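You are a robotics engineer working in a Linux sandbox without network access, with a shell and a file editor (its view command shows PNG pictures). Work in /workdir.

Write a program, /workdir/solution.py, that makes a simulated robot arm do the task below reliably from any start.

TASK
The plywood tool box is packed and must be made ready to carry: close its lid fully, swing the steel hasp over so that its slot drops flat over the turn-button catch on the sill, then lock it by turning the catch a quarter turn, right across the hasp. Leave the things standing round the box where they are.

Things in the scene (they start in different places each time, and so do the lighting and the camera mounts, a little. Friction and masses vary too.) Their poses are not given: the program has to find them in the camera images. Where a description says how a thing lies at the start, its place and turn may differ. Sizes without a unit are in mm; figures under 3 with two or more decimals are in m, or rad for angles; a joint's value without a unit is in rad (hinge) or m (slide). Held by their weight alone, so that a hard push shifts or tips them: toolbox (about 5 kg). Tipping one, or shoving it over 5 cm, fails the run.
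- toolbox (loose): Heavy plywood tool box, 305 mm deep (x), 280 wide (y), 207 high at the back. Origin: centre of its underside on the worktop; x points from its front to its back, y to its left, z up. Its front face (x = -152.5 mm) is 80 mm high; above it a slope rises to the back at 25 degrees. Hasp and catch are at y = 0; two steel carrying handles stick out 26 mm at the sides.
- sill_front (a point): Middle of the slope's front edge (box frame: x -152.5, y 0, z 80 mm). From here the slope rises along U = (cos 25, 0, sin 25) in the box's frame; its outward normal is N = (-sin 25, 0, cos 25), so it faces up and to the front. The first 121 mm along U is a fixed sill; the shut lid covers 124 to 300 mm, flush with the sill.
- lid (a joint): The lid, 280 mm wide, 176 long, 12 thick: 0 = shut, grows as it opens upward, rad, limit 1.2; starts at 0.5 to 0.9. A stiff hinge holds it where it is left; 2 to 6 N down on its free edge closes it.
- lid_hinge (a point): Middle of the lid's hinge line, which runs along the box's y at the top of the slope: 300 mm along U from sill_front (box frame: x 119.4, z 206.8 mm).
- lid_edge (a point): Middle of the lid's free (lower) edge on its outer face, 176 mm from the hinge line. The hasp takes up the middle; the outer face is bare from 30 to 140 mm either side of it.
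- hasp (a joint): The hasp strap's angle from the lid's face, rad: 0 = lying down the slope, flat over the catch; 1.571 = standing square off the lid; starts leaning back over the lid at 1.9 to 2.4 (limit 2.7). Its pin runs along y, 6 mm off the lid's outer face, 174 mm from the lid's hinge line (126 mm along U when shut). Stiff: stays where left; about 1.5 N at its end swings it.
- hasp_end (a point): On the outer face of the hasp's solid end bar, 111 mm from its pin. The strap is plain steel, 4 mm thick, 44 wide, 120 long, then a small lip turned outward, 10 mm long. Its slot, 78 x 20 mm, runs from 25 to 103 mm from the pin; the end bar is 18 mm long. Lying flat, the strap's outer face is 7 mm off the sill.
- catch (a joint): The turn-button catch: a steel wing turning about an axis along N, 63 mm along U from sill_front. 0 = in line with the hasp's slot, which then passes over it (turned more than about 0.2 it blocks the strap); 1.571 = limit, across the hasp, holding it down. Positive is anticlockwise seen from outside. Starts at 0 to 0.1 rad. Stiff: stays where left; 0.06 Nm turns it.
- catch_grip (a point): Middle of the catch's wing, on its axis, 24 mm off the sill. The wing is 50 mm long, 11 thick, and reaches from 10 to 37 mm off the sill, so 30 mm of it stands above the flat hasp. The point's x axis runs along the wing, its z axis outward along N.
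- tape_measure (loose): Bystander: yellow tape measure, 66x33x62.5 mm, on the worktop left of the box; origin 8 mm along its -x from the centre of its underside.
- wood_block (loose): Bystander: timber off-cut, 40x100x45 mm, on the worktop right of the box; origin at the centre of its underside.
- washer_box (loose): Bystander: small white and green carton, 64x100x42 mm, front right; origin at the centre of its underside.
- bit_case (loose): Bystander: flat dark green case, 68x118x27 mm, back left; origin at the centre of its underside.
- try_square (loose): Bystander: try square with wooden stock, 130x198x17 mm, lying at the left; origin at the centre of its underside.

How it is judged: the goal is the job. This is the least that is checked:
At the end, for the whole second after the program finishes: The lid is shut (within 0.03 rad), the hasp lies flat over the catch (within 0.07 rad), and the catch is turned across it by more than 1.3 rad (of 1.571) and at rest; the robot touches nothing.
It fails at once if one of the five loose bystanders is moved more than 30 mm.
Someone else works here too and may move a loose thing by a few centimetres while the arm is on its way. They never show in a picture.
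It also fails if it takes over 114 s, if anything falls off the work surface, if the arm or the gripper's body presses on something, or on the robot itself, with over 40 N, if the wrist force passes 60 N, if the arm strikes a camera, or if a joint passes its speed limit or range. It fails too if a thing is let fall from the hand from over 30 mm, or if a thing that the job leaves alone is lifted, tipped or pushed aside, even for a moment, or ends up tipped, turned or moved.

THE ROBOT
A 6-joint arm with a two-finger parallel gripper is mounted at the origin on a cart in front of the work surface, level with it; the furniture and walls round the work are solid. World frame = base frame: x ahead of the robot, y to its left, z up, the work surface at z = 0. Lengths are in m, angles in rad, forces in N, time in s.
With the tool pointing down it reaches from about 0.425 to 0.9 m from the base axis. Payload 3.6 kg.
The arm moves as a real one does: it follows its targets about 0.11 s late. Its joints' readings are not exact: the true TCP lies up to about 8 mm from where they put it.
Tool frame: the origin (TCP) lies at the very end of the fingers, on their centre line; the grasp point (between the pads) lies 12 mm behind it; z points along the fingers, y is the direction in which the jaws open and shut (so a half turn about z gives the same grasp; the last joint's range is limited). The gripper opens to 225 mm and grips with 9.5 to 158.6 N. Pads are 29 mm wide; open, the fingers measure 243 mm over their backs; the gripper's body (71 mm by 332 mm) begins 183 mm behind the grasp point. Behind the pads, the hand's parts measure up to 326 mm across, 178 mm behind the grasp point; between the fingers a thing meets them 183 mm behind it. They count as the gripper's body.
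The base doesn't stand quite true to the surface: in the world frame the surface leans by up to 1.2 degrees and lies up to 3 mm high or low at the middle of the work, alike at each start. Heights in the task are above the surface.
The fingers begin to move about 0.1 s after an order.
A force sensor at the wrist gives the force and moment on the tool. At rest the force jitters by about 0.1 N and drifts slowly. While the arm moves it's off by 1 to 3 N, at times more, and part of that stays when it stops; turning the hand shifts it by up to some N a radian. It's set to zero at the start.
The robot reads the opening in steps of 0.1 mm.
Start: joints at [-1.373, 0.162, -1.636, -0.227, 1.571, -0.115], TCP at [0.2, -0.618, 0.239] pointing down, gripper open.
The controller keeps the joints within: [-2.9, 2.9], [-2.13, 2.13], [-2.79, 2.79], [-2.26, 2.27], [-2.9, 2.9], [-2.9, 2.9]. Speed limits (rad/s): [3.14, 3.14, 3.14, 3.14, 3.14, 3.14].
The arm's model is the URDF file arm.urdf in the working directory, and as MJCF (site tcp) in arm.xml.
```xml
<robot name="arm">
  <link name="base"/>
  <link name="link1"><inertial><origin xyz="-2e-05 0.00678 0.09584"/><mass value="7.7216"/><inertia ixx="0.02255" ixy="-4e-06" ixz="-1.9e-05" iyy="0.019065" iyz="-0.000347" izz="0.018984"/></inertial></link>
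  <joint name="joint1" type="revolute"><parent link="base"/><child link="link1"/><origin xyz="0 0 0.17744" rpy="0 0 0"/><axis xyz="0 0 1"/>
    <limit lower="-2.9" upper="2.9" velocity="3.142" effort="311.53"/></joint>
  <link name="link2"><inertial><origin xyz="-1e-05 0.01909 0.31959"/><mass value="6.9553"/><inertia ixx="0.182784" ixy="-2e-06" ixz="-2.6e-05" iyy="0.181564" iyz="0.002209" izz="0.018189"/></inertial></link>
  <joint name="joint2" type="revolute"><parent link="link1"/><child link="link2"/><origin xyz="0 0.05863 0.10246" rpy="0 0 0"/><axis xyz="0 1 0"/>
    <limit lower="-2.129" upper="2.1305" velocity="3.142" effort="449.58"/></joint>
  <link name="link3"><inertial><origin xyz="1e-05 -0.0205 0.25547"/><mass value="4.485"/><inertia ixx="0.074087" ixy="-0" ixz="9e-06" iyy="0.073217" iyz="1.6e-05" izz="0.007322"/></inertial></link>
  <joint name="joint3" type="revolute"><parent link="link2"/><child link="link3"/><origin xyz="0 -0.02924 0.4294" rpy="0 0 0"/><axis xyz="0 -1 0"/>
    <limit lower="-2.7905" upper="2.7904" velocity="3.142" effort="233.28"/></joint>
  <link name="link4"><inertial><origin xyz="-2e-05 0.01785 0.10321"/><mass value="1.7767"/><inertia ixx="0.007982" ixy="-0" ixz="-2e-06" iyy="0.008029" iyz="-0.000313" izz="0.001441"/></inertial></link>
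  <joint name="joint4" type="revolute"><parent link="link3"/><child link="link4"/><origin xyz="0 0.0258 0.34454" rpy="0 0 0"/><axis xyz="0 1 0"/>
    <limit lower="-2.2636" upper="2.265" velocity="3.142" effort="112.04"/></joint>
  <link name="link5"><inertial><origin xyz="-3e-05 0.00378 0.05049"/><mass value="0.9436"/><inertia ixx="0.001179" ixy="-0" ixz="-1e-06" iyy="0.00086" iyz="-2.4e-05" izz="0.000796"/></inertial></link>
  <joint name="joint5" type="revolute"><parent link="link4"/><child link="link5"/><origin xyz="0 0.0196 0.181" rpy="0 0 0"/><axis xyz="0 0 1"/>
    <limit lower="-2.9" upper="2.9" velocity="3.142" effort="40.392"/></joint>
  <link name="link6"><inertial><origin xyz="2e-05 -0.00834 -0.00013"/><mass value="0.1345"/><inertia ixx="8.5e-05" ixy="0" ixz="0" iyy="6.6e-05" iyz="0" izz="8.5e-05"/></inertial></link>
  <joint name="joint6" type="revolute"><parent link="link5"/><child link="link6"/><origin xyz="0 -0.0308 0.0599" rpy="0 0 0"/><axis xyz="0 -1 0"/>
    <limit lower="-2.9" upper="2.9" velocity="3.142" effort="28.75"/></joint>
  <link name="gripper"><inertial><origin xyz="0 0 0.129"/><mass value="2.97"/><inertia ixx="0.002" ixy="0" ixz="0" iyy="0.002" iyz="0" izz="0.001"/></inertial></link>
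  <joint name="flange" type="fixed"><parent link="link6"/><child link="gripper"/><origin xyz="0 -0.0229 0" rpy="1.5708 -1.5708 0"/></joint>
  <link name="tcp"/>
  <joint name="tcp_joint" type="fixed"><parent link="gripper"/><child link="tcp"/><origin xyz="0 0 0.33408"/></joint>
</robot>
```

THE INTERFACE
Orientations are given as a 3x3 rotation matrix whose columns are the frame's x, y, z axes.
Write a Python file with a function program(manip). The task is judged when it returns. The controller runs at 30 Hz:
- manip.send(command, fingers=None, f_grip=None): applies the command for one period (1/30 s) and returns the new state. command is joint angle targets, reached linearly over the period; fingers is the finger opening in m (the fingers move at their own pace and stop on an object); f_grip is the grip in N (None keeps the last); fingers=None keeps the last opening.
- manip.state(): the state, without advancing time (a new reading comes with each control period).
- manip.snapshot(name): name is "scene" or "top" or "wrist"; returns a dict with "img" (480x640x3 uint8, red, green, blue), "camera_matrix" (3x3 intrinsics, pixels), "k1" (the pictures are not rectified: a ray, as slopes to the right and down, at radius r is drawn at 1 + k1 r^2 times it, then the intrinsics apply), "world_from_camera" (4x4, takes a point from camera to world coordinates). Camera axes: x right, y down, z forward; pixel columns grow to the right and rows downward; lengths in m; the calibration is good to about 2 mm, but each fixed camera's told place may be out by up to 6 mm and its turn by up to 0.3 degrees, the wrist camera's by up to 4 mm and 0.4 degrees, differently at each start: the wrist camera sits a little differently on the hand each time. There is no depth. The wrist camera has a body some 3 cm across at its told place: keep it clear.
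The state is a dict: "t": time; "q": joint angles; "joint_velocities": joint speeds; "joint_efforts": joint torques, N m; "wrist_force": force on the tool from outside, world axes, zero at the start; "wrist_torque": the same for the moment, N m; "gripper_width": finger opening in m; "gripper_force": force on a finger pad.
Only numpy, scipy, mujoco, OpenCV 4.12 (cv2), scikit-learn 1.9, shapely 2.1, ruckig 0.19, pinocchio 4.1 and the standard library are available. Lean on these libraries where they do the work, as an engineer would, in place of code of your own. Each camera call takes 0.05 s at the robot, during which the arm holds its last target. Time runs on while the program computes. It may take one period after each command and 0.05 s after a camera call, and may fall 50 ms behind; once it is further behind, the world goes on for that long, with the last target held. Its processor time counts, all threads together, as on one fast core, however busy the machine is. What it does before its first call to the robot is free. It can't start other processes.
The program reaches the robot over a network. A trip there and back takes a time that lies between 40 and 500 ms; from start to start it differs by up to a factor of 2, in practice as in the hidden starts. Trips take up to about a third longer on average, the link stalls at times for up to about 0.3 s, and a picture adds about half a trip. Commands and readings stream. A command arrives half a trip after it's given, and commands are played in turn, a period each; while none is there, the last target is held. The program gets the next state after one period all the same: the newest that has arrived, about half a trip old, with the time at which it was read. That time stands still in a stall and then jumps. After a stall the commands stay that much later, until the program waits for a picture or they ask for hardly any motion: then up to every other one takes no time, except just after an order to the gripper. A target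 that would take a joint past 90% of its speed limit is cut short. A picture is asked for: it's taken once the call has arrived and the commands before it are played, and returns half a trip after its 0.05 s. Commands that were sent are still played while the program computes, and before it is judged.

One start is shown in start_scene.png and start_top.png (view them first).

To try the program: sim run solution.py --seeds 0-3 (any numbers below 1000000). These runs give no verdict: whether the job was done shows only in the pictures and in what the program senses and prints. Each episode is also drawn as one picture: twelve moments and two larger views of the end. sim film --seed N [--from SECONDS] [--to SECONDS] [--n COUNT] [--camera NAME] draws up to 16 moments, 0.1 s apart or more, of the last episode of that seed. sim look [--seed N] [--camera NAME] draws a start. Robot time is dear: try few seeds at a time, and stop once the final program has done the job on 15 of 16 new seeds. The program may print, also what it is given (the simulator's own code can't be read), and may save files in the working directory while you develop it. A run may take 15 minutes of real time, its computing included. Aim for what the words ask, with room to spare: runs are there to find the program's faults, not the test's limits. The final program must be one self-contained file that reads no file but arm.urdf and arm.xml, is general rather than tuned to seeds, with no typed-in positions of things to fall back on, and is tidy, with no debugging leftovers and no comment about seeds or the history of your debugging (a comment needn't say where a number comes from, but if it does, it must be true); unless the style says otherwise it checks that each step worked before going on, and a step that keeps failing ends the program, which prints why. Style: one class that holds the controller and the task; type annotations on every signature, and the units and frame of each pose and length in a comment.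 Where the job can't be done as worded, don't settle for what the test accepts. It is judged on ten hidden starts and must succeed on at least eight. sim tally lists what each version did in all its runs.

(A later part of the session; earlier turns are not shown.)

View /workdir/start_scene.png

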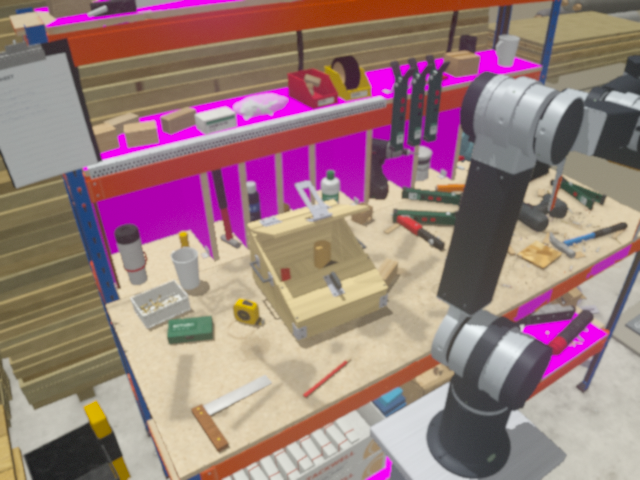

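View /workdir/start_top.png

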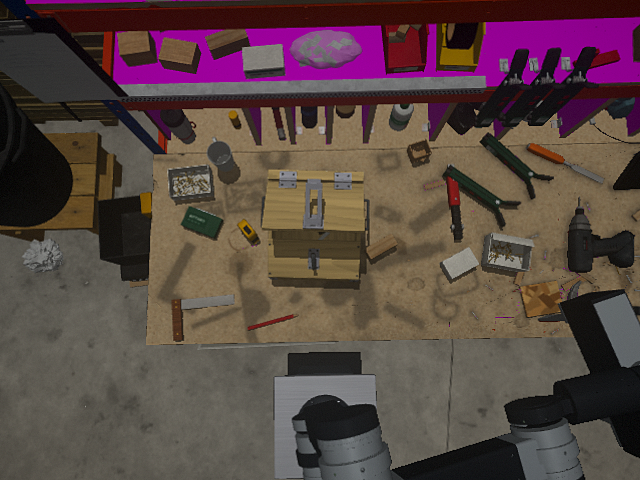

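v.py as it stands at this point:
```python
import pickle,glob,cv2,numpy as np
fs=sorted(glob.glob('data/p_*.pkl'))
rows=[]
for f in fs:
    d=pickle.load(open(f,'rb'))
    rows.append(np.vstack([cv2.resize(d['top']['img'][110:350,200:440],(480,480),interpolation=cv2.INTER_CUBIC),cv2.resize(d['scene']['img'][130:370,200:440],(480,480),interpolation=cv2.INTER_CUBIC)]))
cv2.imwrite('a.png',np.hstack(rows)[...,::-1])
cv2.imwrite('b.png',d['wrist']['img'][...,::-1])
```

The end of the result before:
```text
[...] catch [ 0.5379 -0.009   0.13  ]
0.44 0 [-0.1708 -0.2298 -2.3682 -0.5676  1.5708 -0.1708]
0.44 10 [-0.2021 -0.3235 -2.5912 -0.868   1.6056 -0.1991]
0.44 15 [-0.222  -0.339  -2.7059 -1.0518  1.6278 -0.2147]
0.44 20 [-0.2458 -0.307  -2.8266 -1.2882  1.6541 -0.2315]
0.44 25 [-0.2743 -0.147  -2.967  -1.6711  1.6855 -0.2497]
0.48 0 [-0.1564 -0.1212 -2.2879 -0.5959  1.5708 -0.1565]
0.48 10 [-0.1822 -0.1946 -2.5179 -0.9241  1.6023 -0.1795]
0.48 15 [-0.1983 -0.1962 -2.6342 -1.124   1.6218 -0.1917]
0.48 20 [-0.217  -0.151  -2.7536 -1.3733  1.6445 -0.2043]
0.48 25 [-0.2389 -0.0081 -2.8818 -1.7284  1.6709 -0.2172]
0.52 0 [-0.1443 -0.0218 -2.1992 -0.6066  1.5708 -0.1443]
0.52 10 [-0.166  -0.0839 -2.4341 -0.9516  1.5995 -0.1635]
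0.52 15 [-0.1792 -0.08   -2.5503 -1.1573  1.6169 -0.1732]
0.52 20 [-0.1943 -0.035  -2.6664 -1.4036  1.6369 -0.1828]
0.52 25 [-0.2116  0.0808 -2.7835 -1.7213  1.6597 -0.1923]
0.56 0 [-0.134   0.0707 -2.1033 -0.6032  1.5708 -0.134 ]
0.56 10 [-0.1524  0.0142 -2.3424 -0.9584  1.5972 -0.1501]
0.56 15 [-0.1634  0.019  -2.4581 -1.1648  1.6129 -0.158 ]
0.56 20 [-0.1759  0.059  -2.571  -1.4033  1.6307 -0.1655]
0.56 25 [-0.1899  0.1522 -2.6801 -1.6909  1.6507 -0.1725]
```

```bash
cd /workdir; cat kin.py > probe2.py; cat >> probe2.py <<'E'
import pickle,time
def program(manip):
    q=manip.state()['q'].copy(); out=[]
    def go(q1,T,f=None):
        nonlocal q
        n=int(T*30)
        for i in range(1,n+1):
            s=i/n;s=s**3*(10-15*s+6*s*s);manip.send(q+(q1-q)*s,fingers=f)
        q=q1
        for i in range(15):manip.send(q)
    def shot(names):
        for n in names:
            s=manip.snapshot(n);s['name']=n;s['st']=manip.state();s['qc']=q.copy();out.append(s)
    shot(['top','scene','wrist'])
    T=fk(q);go(ik(T[:3,3]+[0,0,.22],T[:3,:3],q),1.2,0.1);shot(['wrist'])
    go(ik(np.array([.55,0,.45]),tool(.26,0),Q0),2.5,0.02);shot(['wrist','scene'])
    go(q,.5,0.225);go(q,1);shot(['wrist'])
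    go(ik(np.array([.52,0.1,.44]),tool(.1,0,-.4),q),1.5);shot(['wrist'])
    go(ik(np.array([.52,-0.1,.44]),tool(.1,0,.4),q),2);shot(['wrist'])
    go(ik(np.array([.42,0,.43]),tool(.3,0),q),1.5);shot(['wrist'])
    go(ik(np.array([.40,0,.27]),tool(.15,0),q),1.5);shot(['wrist','scene'])
    t0=manip.state()['t'];w=[]
    for i in range(60):
        s=manip.send(q,fingers=0.0);w.append((round(s['t']-t0,2),s['gripper_width']))
    print(w[::3],s);shot(['wrist','scene'])
    pickle.dump(out,open('data/e_%d.pkl'%(time.time()*1000),'wb'))
E
sim run probe2.py --seeds 1-2; ls data pics
cat > v.py <<'E'
import pickle,glob,cv2,numpy as np
for k,f in enumerate(sorted(glob.glob('data/e_*.pkl'))):
    d=pickle.load(open(f,'rb'));I=[s['img'] for s in d[3:]];I+= [I[0]*0]*(12-len(I))
    cv2.imwrite('ab'[k]+'.png',np.vstack([np.hstack(I[i:i+3]) for i in range(0,12,3)])[...,::-1])
E
python v.py
```

View /workdir/a.png

View /workdir/b.png

```text
seed 1: ran (27.72 s)
  peaks (forces smoothed over 0.04 s; joint_speed as a share of its limit): {'wrist_N': 3.84, 'joint_speed': 0.35}
  printed:
    [(0.03, 0.22484), (0.13, 0.22484), (0.24, 0.22484), (0.34, 0.22484), (0.44, 0.22484), (0.52, 0.22440000000000002), (0.64, 0.21131), (0.7, 0.20361), (0.82, 0.18689), (0.92, 0.17446), (1.04, 0.15763), (1.13, 0.1452), (1.23, 0.13178), (1.32, 0.11935), (1.42, 0.10582), (1.51, 0.0946), (1.64, 0.07656), (1.74, 0.06314), (1.82, 0.053020000000000005), (1.93, 0.037180000000000005)] {'t': 25.0083, 'q': array([-0.2204, -0.6183, -2.2225, -0.1801,  1.6035, -0.218 ]), 'joint_velocities': array([-0.0002, -0.0011,  0.0008, -0.0002, -0.004 ,  0.    ]), 'joint_efforts': array([ 12.7426,  20.3737,  26.1181, -16.9511,  -1.7011,   1.8311]), 'wrist_force': array([1.1544, 4.8995, 0.9987]), 'wrist_torque': array([-0.0258,  0.5683,  0.0868]), 'gripper_force': 0.0, 'gripper_width': 0.02596}
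seed 2: ran (27.05 s)
  peaks (forces smoothed over 0.04 s; joint_speed as a share of its limit): {'wrist_N': 4.44, 'joint_speed': 0.35}
  printed:
    [(0.03, 0.22484), (0.12, 0.22484), (0.23, 0.22484), (0.35, 0.22484), (0.43, 0.22484), (0.55, 0.21945), (0.64, 0.20801), (0.74, 0.1947), (0.85, 0.18007), (0.95, 0.16665), (1.05, 0.15312), (1.12, 0.1441), (1.24, 0.12727), (1.35, 0.11264), (1.44, 0.10021000000000001), (1.55, 0.08558), (1.64, 0.07326), (1.74, 0.059730000000000005), (1.82, 0.04961), (1.95, 0.03157)] {'t': 24.4417, 'q': array([-0.2204, -0.6183, -2.2225, -0.1801,  1.6035, -0.218 ]), 'joint_velocities': array([ 0.0004,  0.0004, -0.0009, -0.0014, -0.0037, -0.0011]), 'joint_efforts': array([ 12.7448,  20.3501,  26.2222, -16.8887,  -1.626 ,   1.8923]), 'wrist_force': array([-0.3174,  1.8634,  0.6126]), 'wrist_torque': array([-0.0487,  0.5787,  0.0011]), 'gripper_force': 0.0, 'gripper_width': 0.02255}
seed 1 drawn, picture: /workdir/pics/film_6_1.png
seed 2 drawn, picture: /workdir/pics/film_6_2.png
2 run
data:
e_1799222247281.pkl
e_1799222247753.pkl
p_1799222058014.pkl
p_1799222058100.pkl
p_1799222058428.pkl
p_1799222058485.pkl

pics:
film_6_1.png
film_6_2.png
look_1.png
look_2.png
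```

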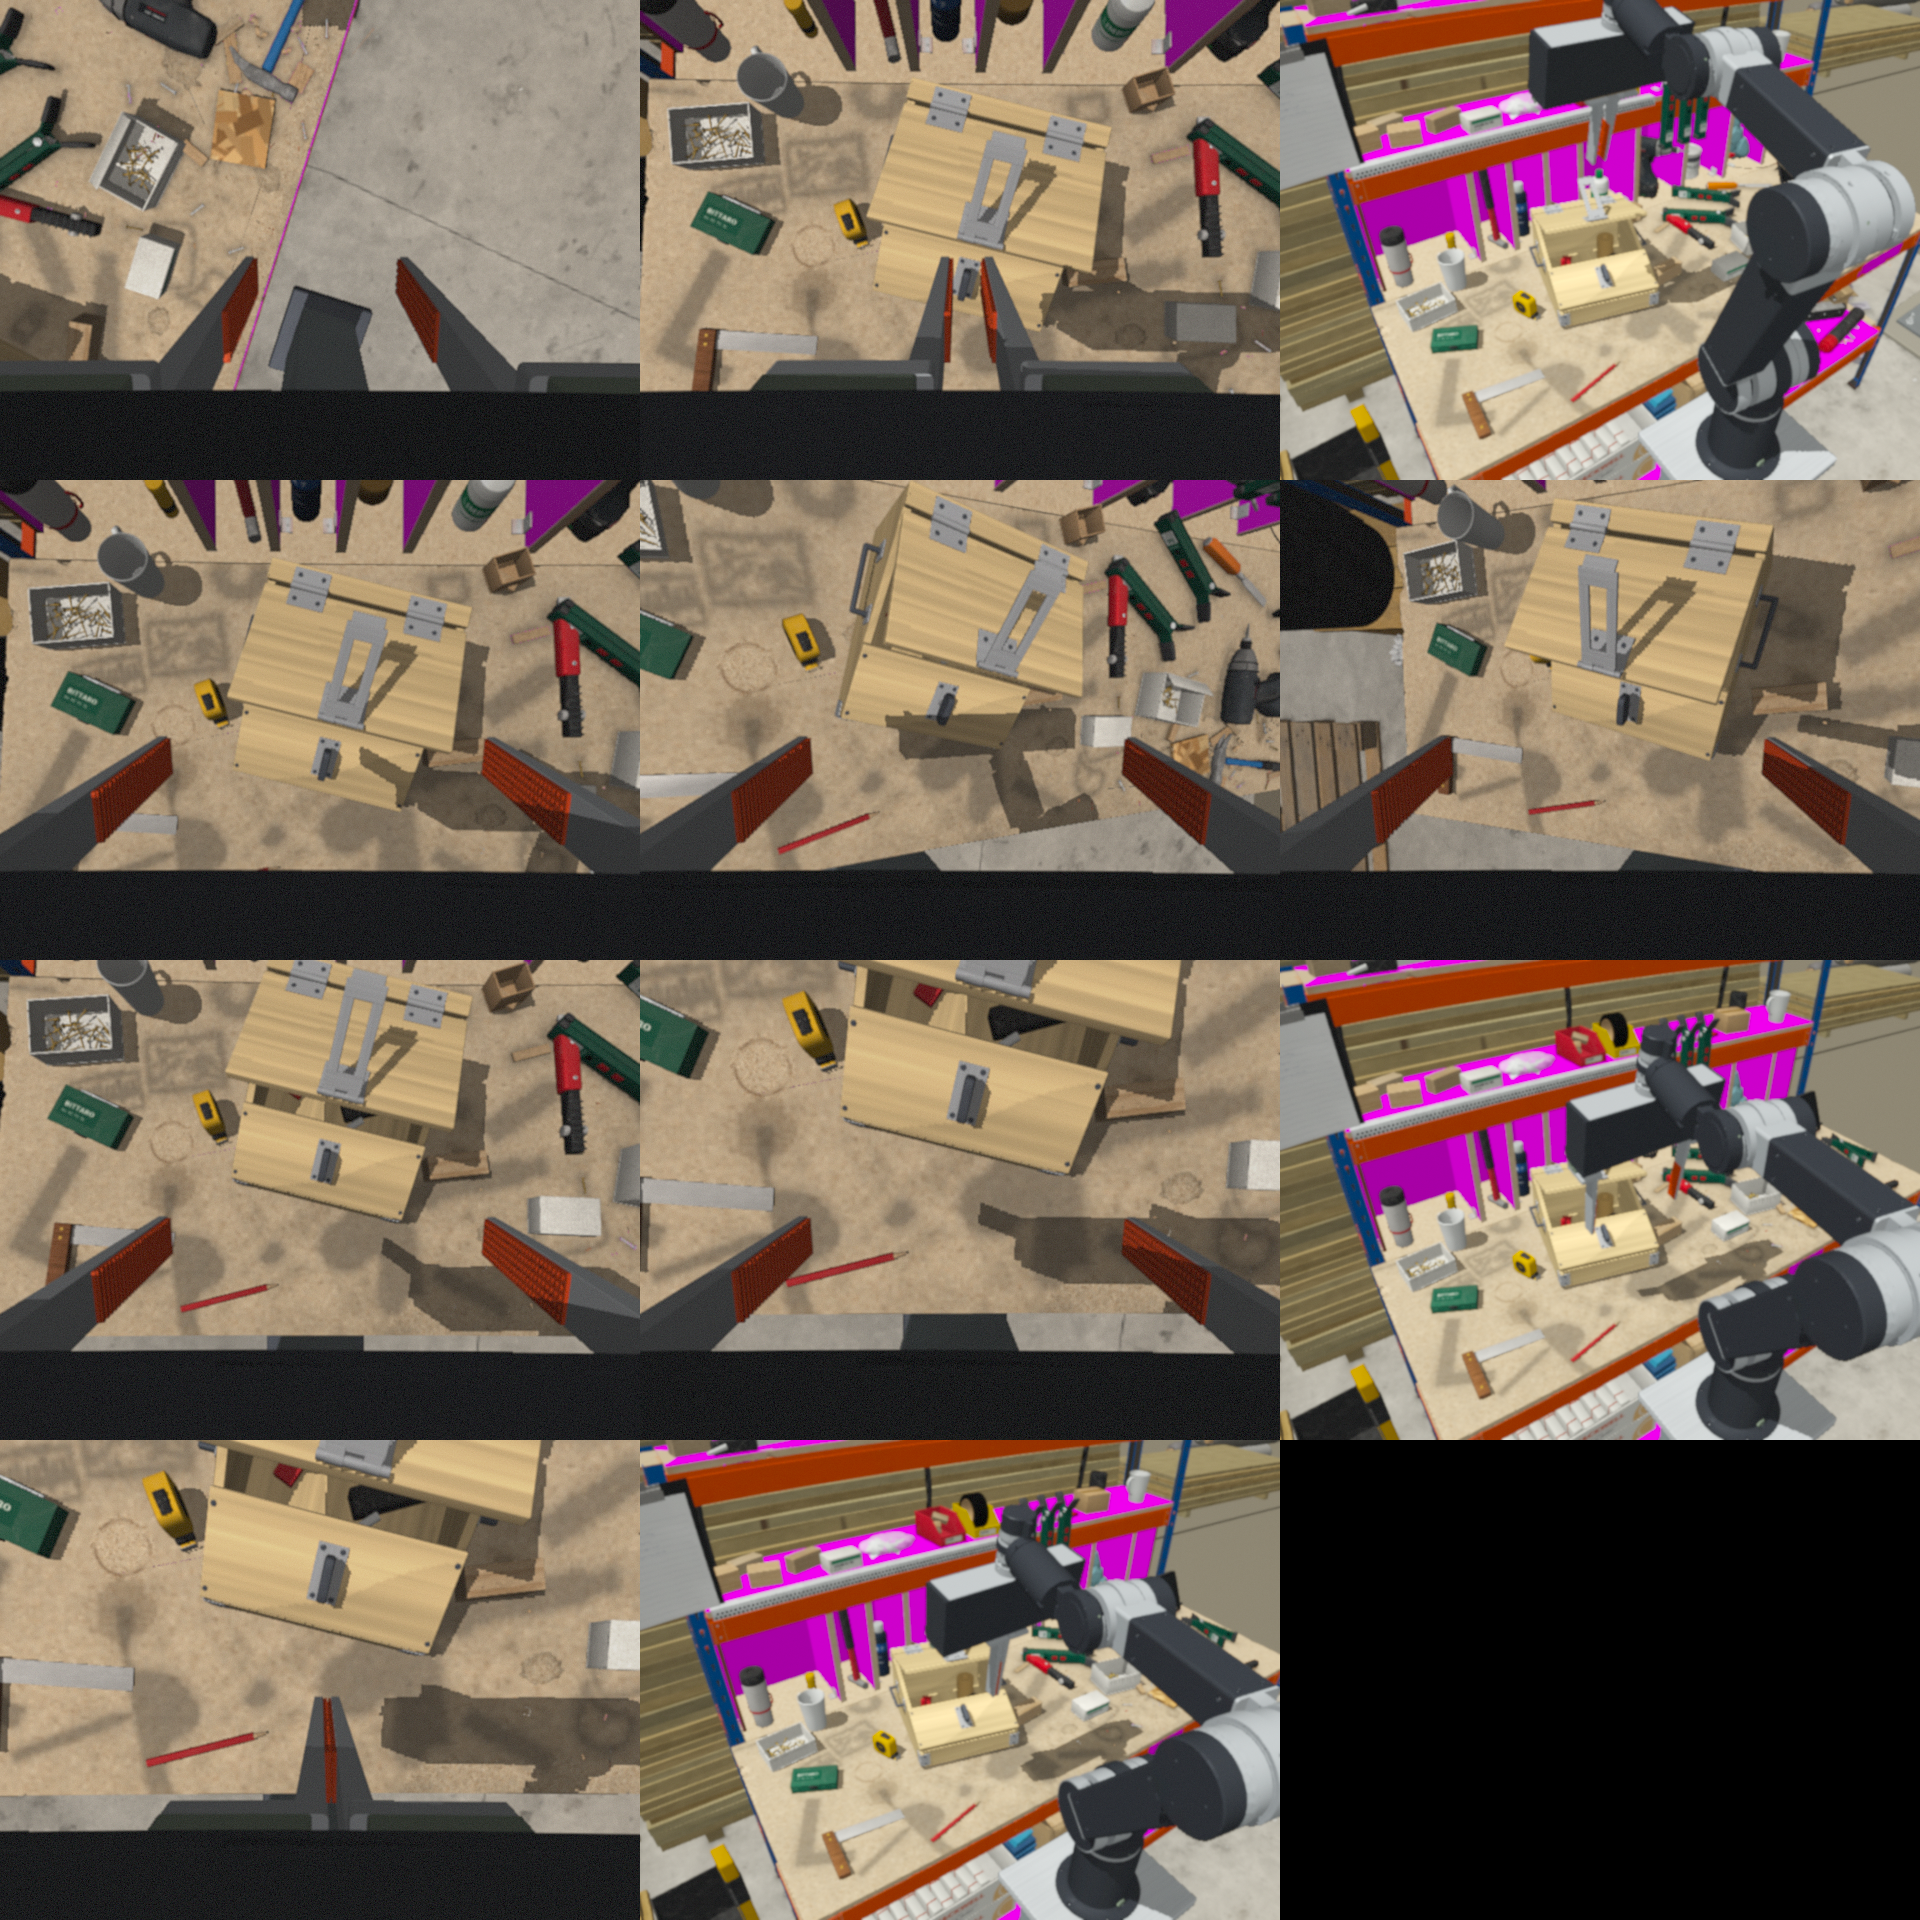

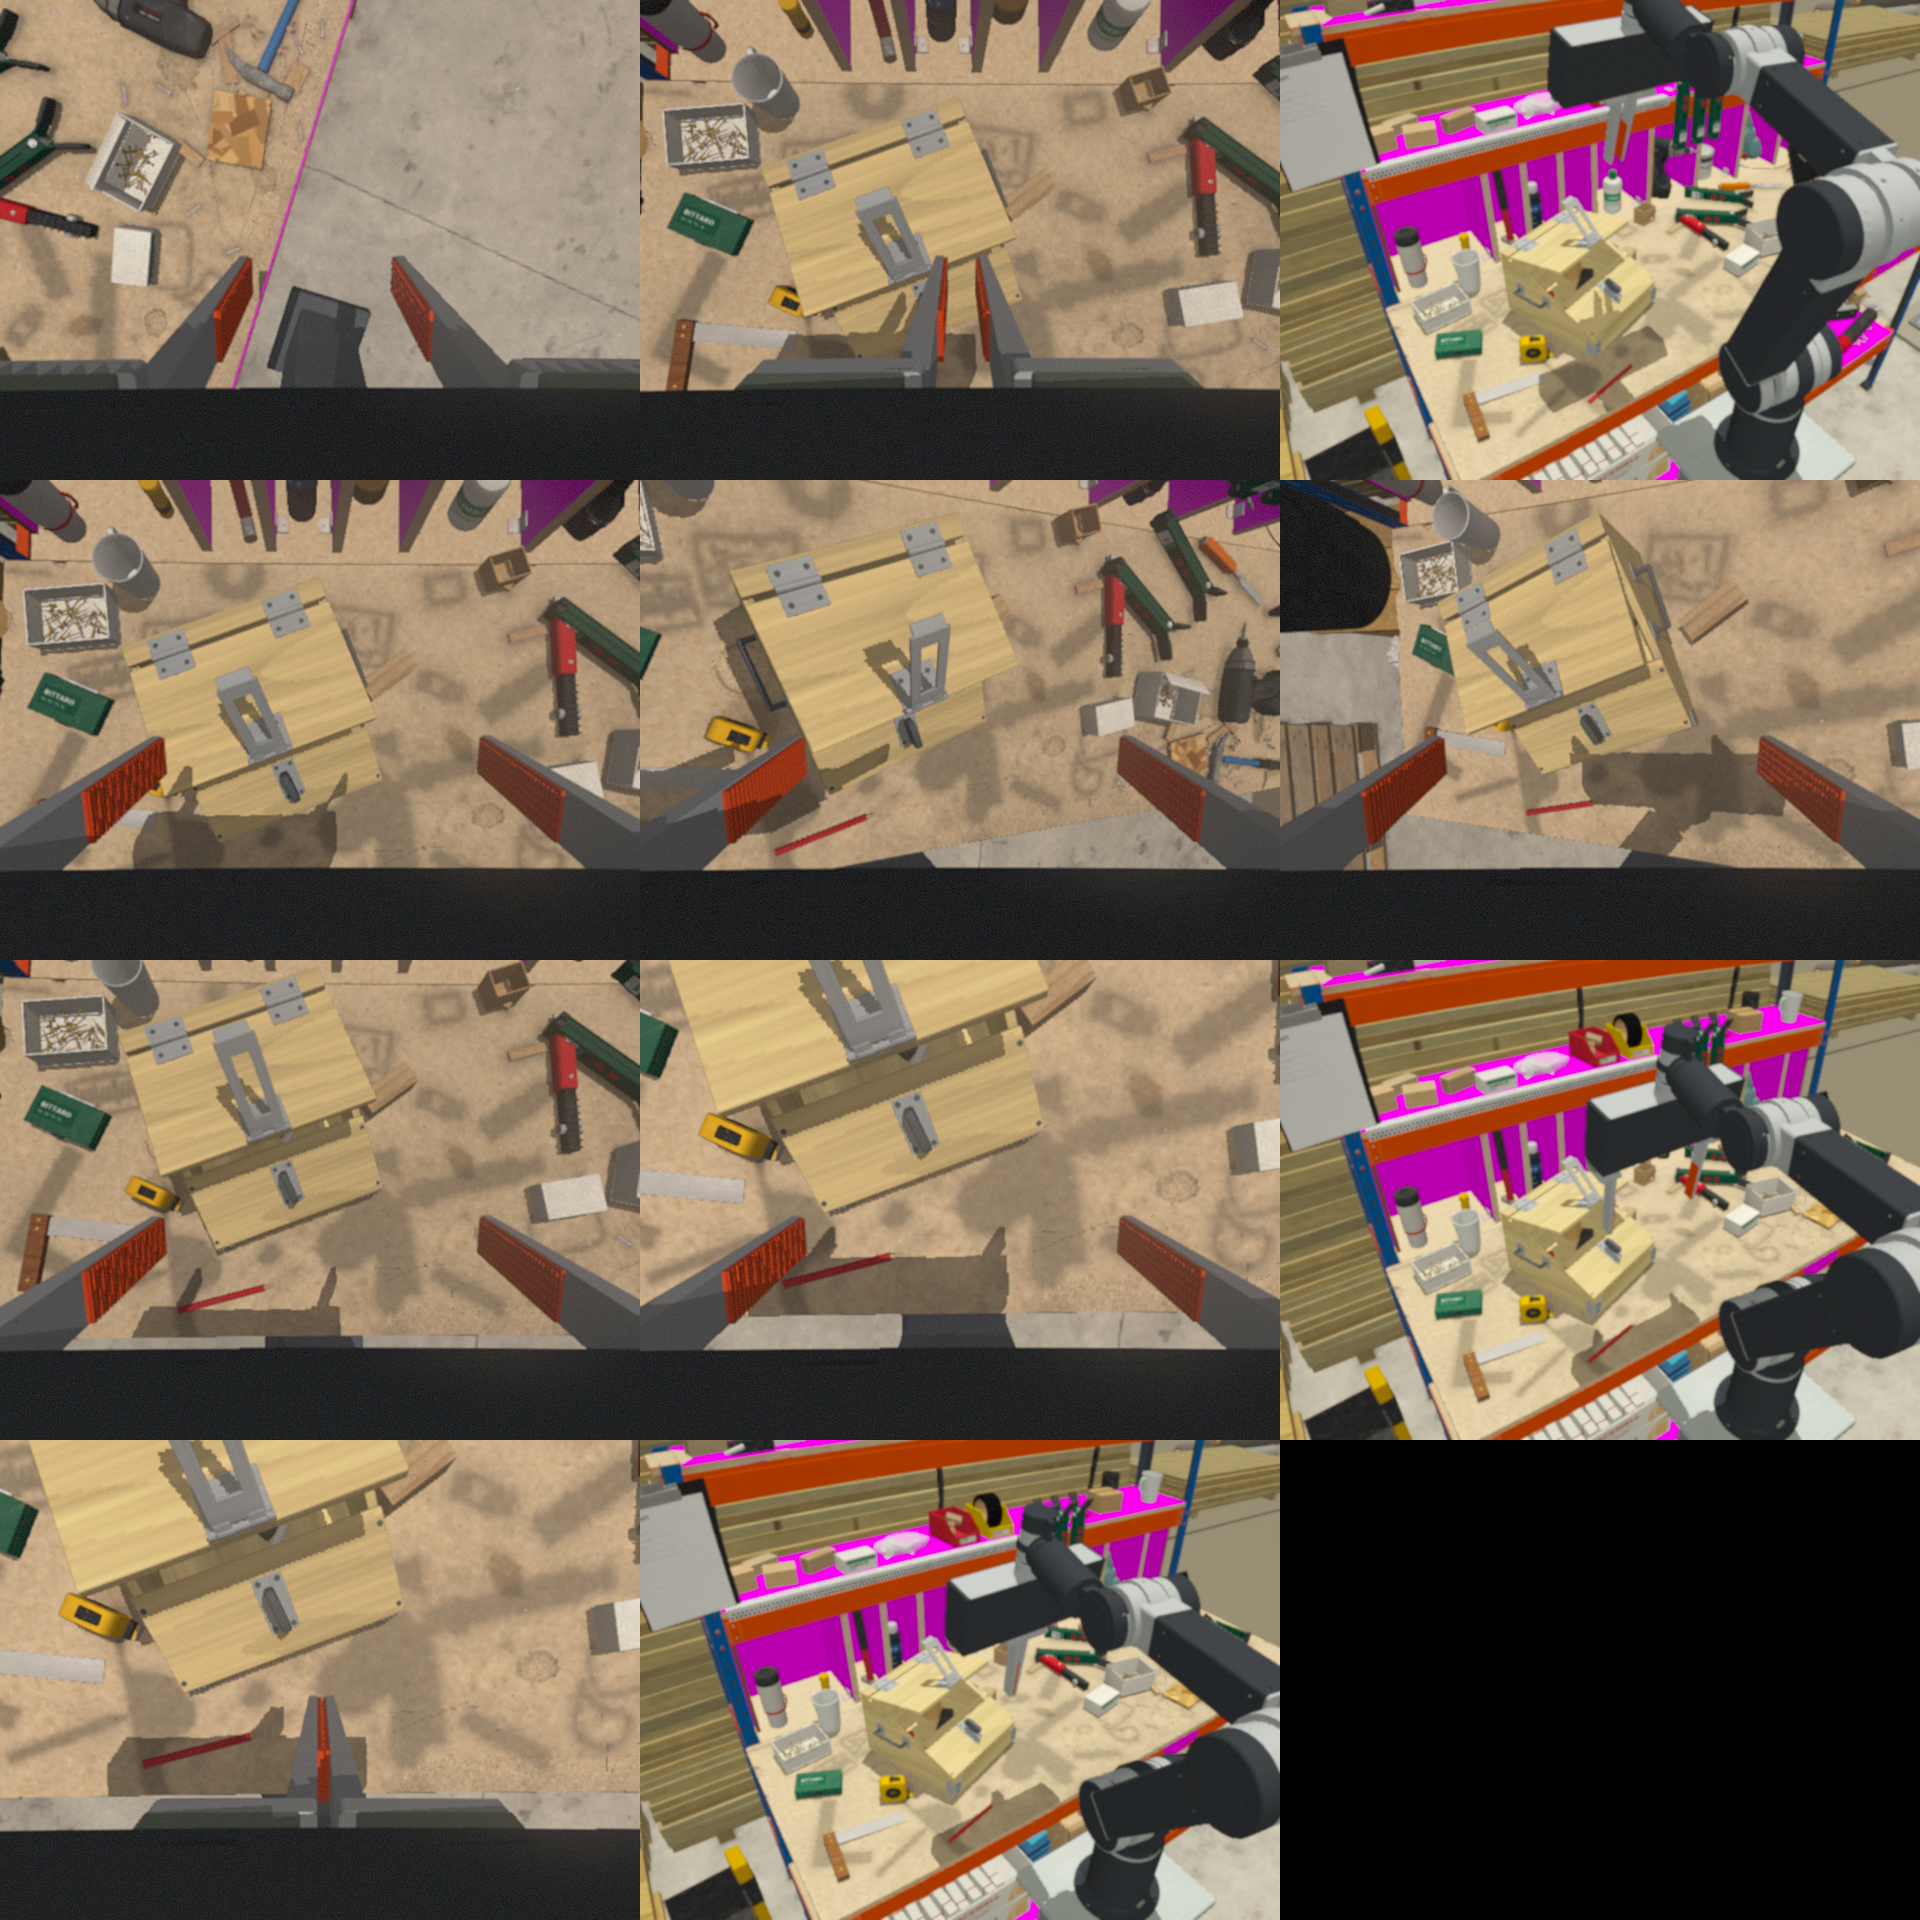

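```bash
cd /workdir; cat > v.py <<'E'
import pickle,glob,cv2,numpy as np
fs=sorted(glob.glob('data/e_*.pkl'))
rows=[]
for f in fs:
    d=pickle.load(open(f,'rb'))
    for k in (9,):
        I=d[k]['img'][0:300,100:500].astype(np.float32)+4
        L=np.log(I);a=(L[...,0]+L[...,1])/2-L[...,2];b=L[...,1]-(.62*L[...,0]+.38*L[...,2])
        g=lambda x:np.repeat(np.clip(x,0,255)[...,None],3,2)
        rows.append(np.hstack([I,g(a*300+40),g(b*1200+100)]))
for f in sorted(glob.glob('data/p_*.pkl'))[:3:2]:
        I=pickle.load(open(f,'rb'))['top']['img'][100:400,100:500].astype(np.float32)+4
        L=np.log(I);a=(L[...,0]+L[...,1])/2-L[...,2];b=L[...,1]-(.62*L[...,0]+.38*L[...,2])
        rows.append(np.hstack([I,g(a*300+40),g(b*1200+100)]))
cv2.imwrite('a.png',cv2.resize(np.vstack(rows),None,fx=1.5,fy=1.5)[...,::-1])
d=pickle.load(open(fs[0],'rb'));e=pickle.load(open(fs[1],'rb'))
z=lambda I:cv2.resize(I,None,fx=3,fy=3,interpolation=cv2.INTER_CUBIC)
cv2.imwrite('b.png',np.vstack([np.hstack([z(d[9]['img'][0:280,200:500]),z(d[10]['img'][0:280,190:490])]),np.hstack([z(e[7]['img'][20:300,85:385]),z(e[8]['img'][20:300,140:440])])])[...,::-1])
E
python v.py
```

View /workdir/a.png

View /workdir/b.png

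```text
[ WARN:0@0.098] global loadsave.cpp:1063 imwrite_ Unsupported depth image for selected encoder is fallbacked to CV_8U.
```

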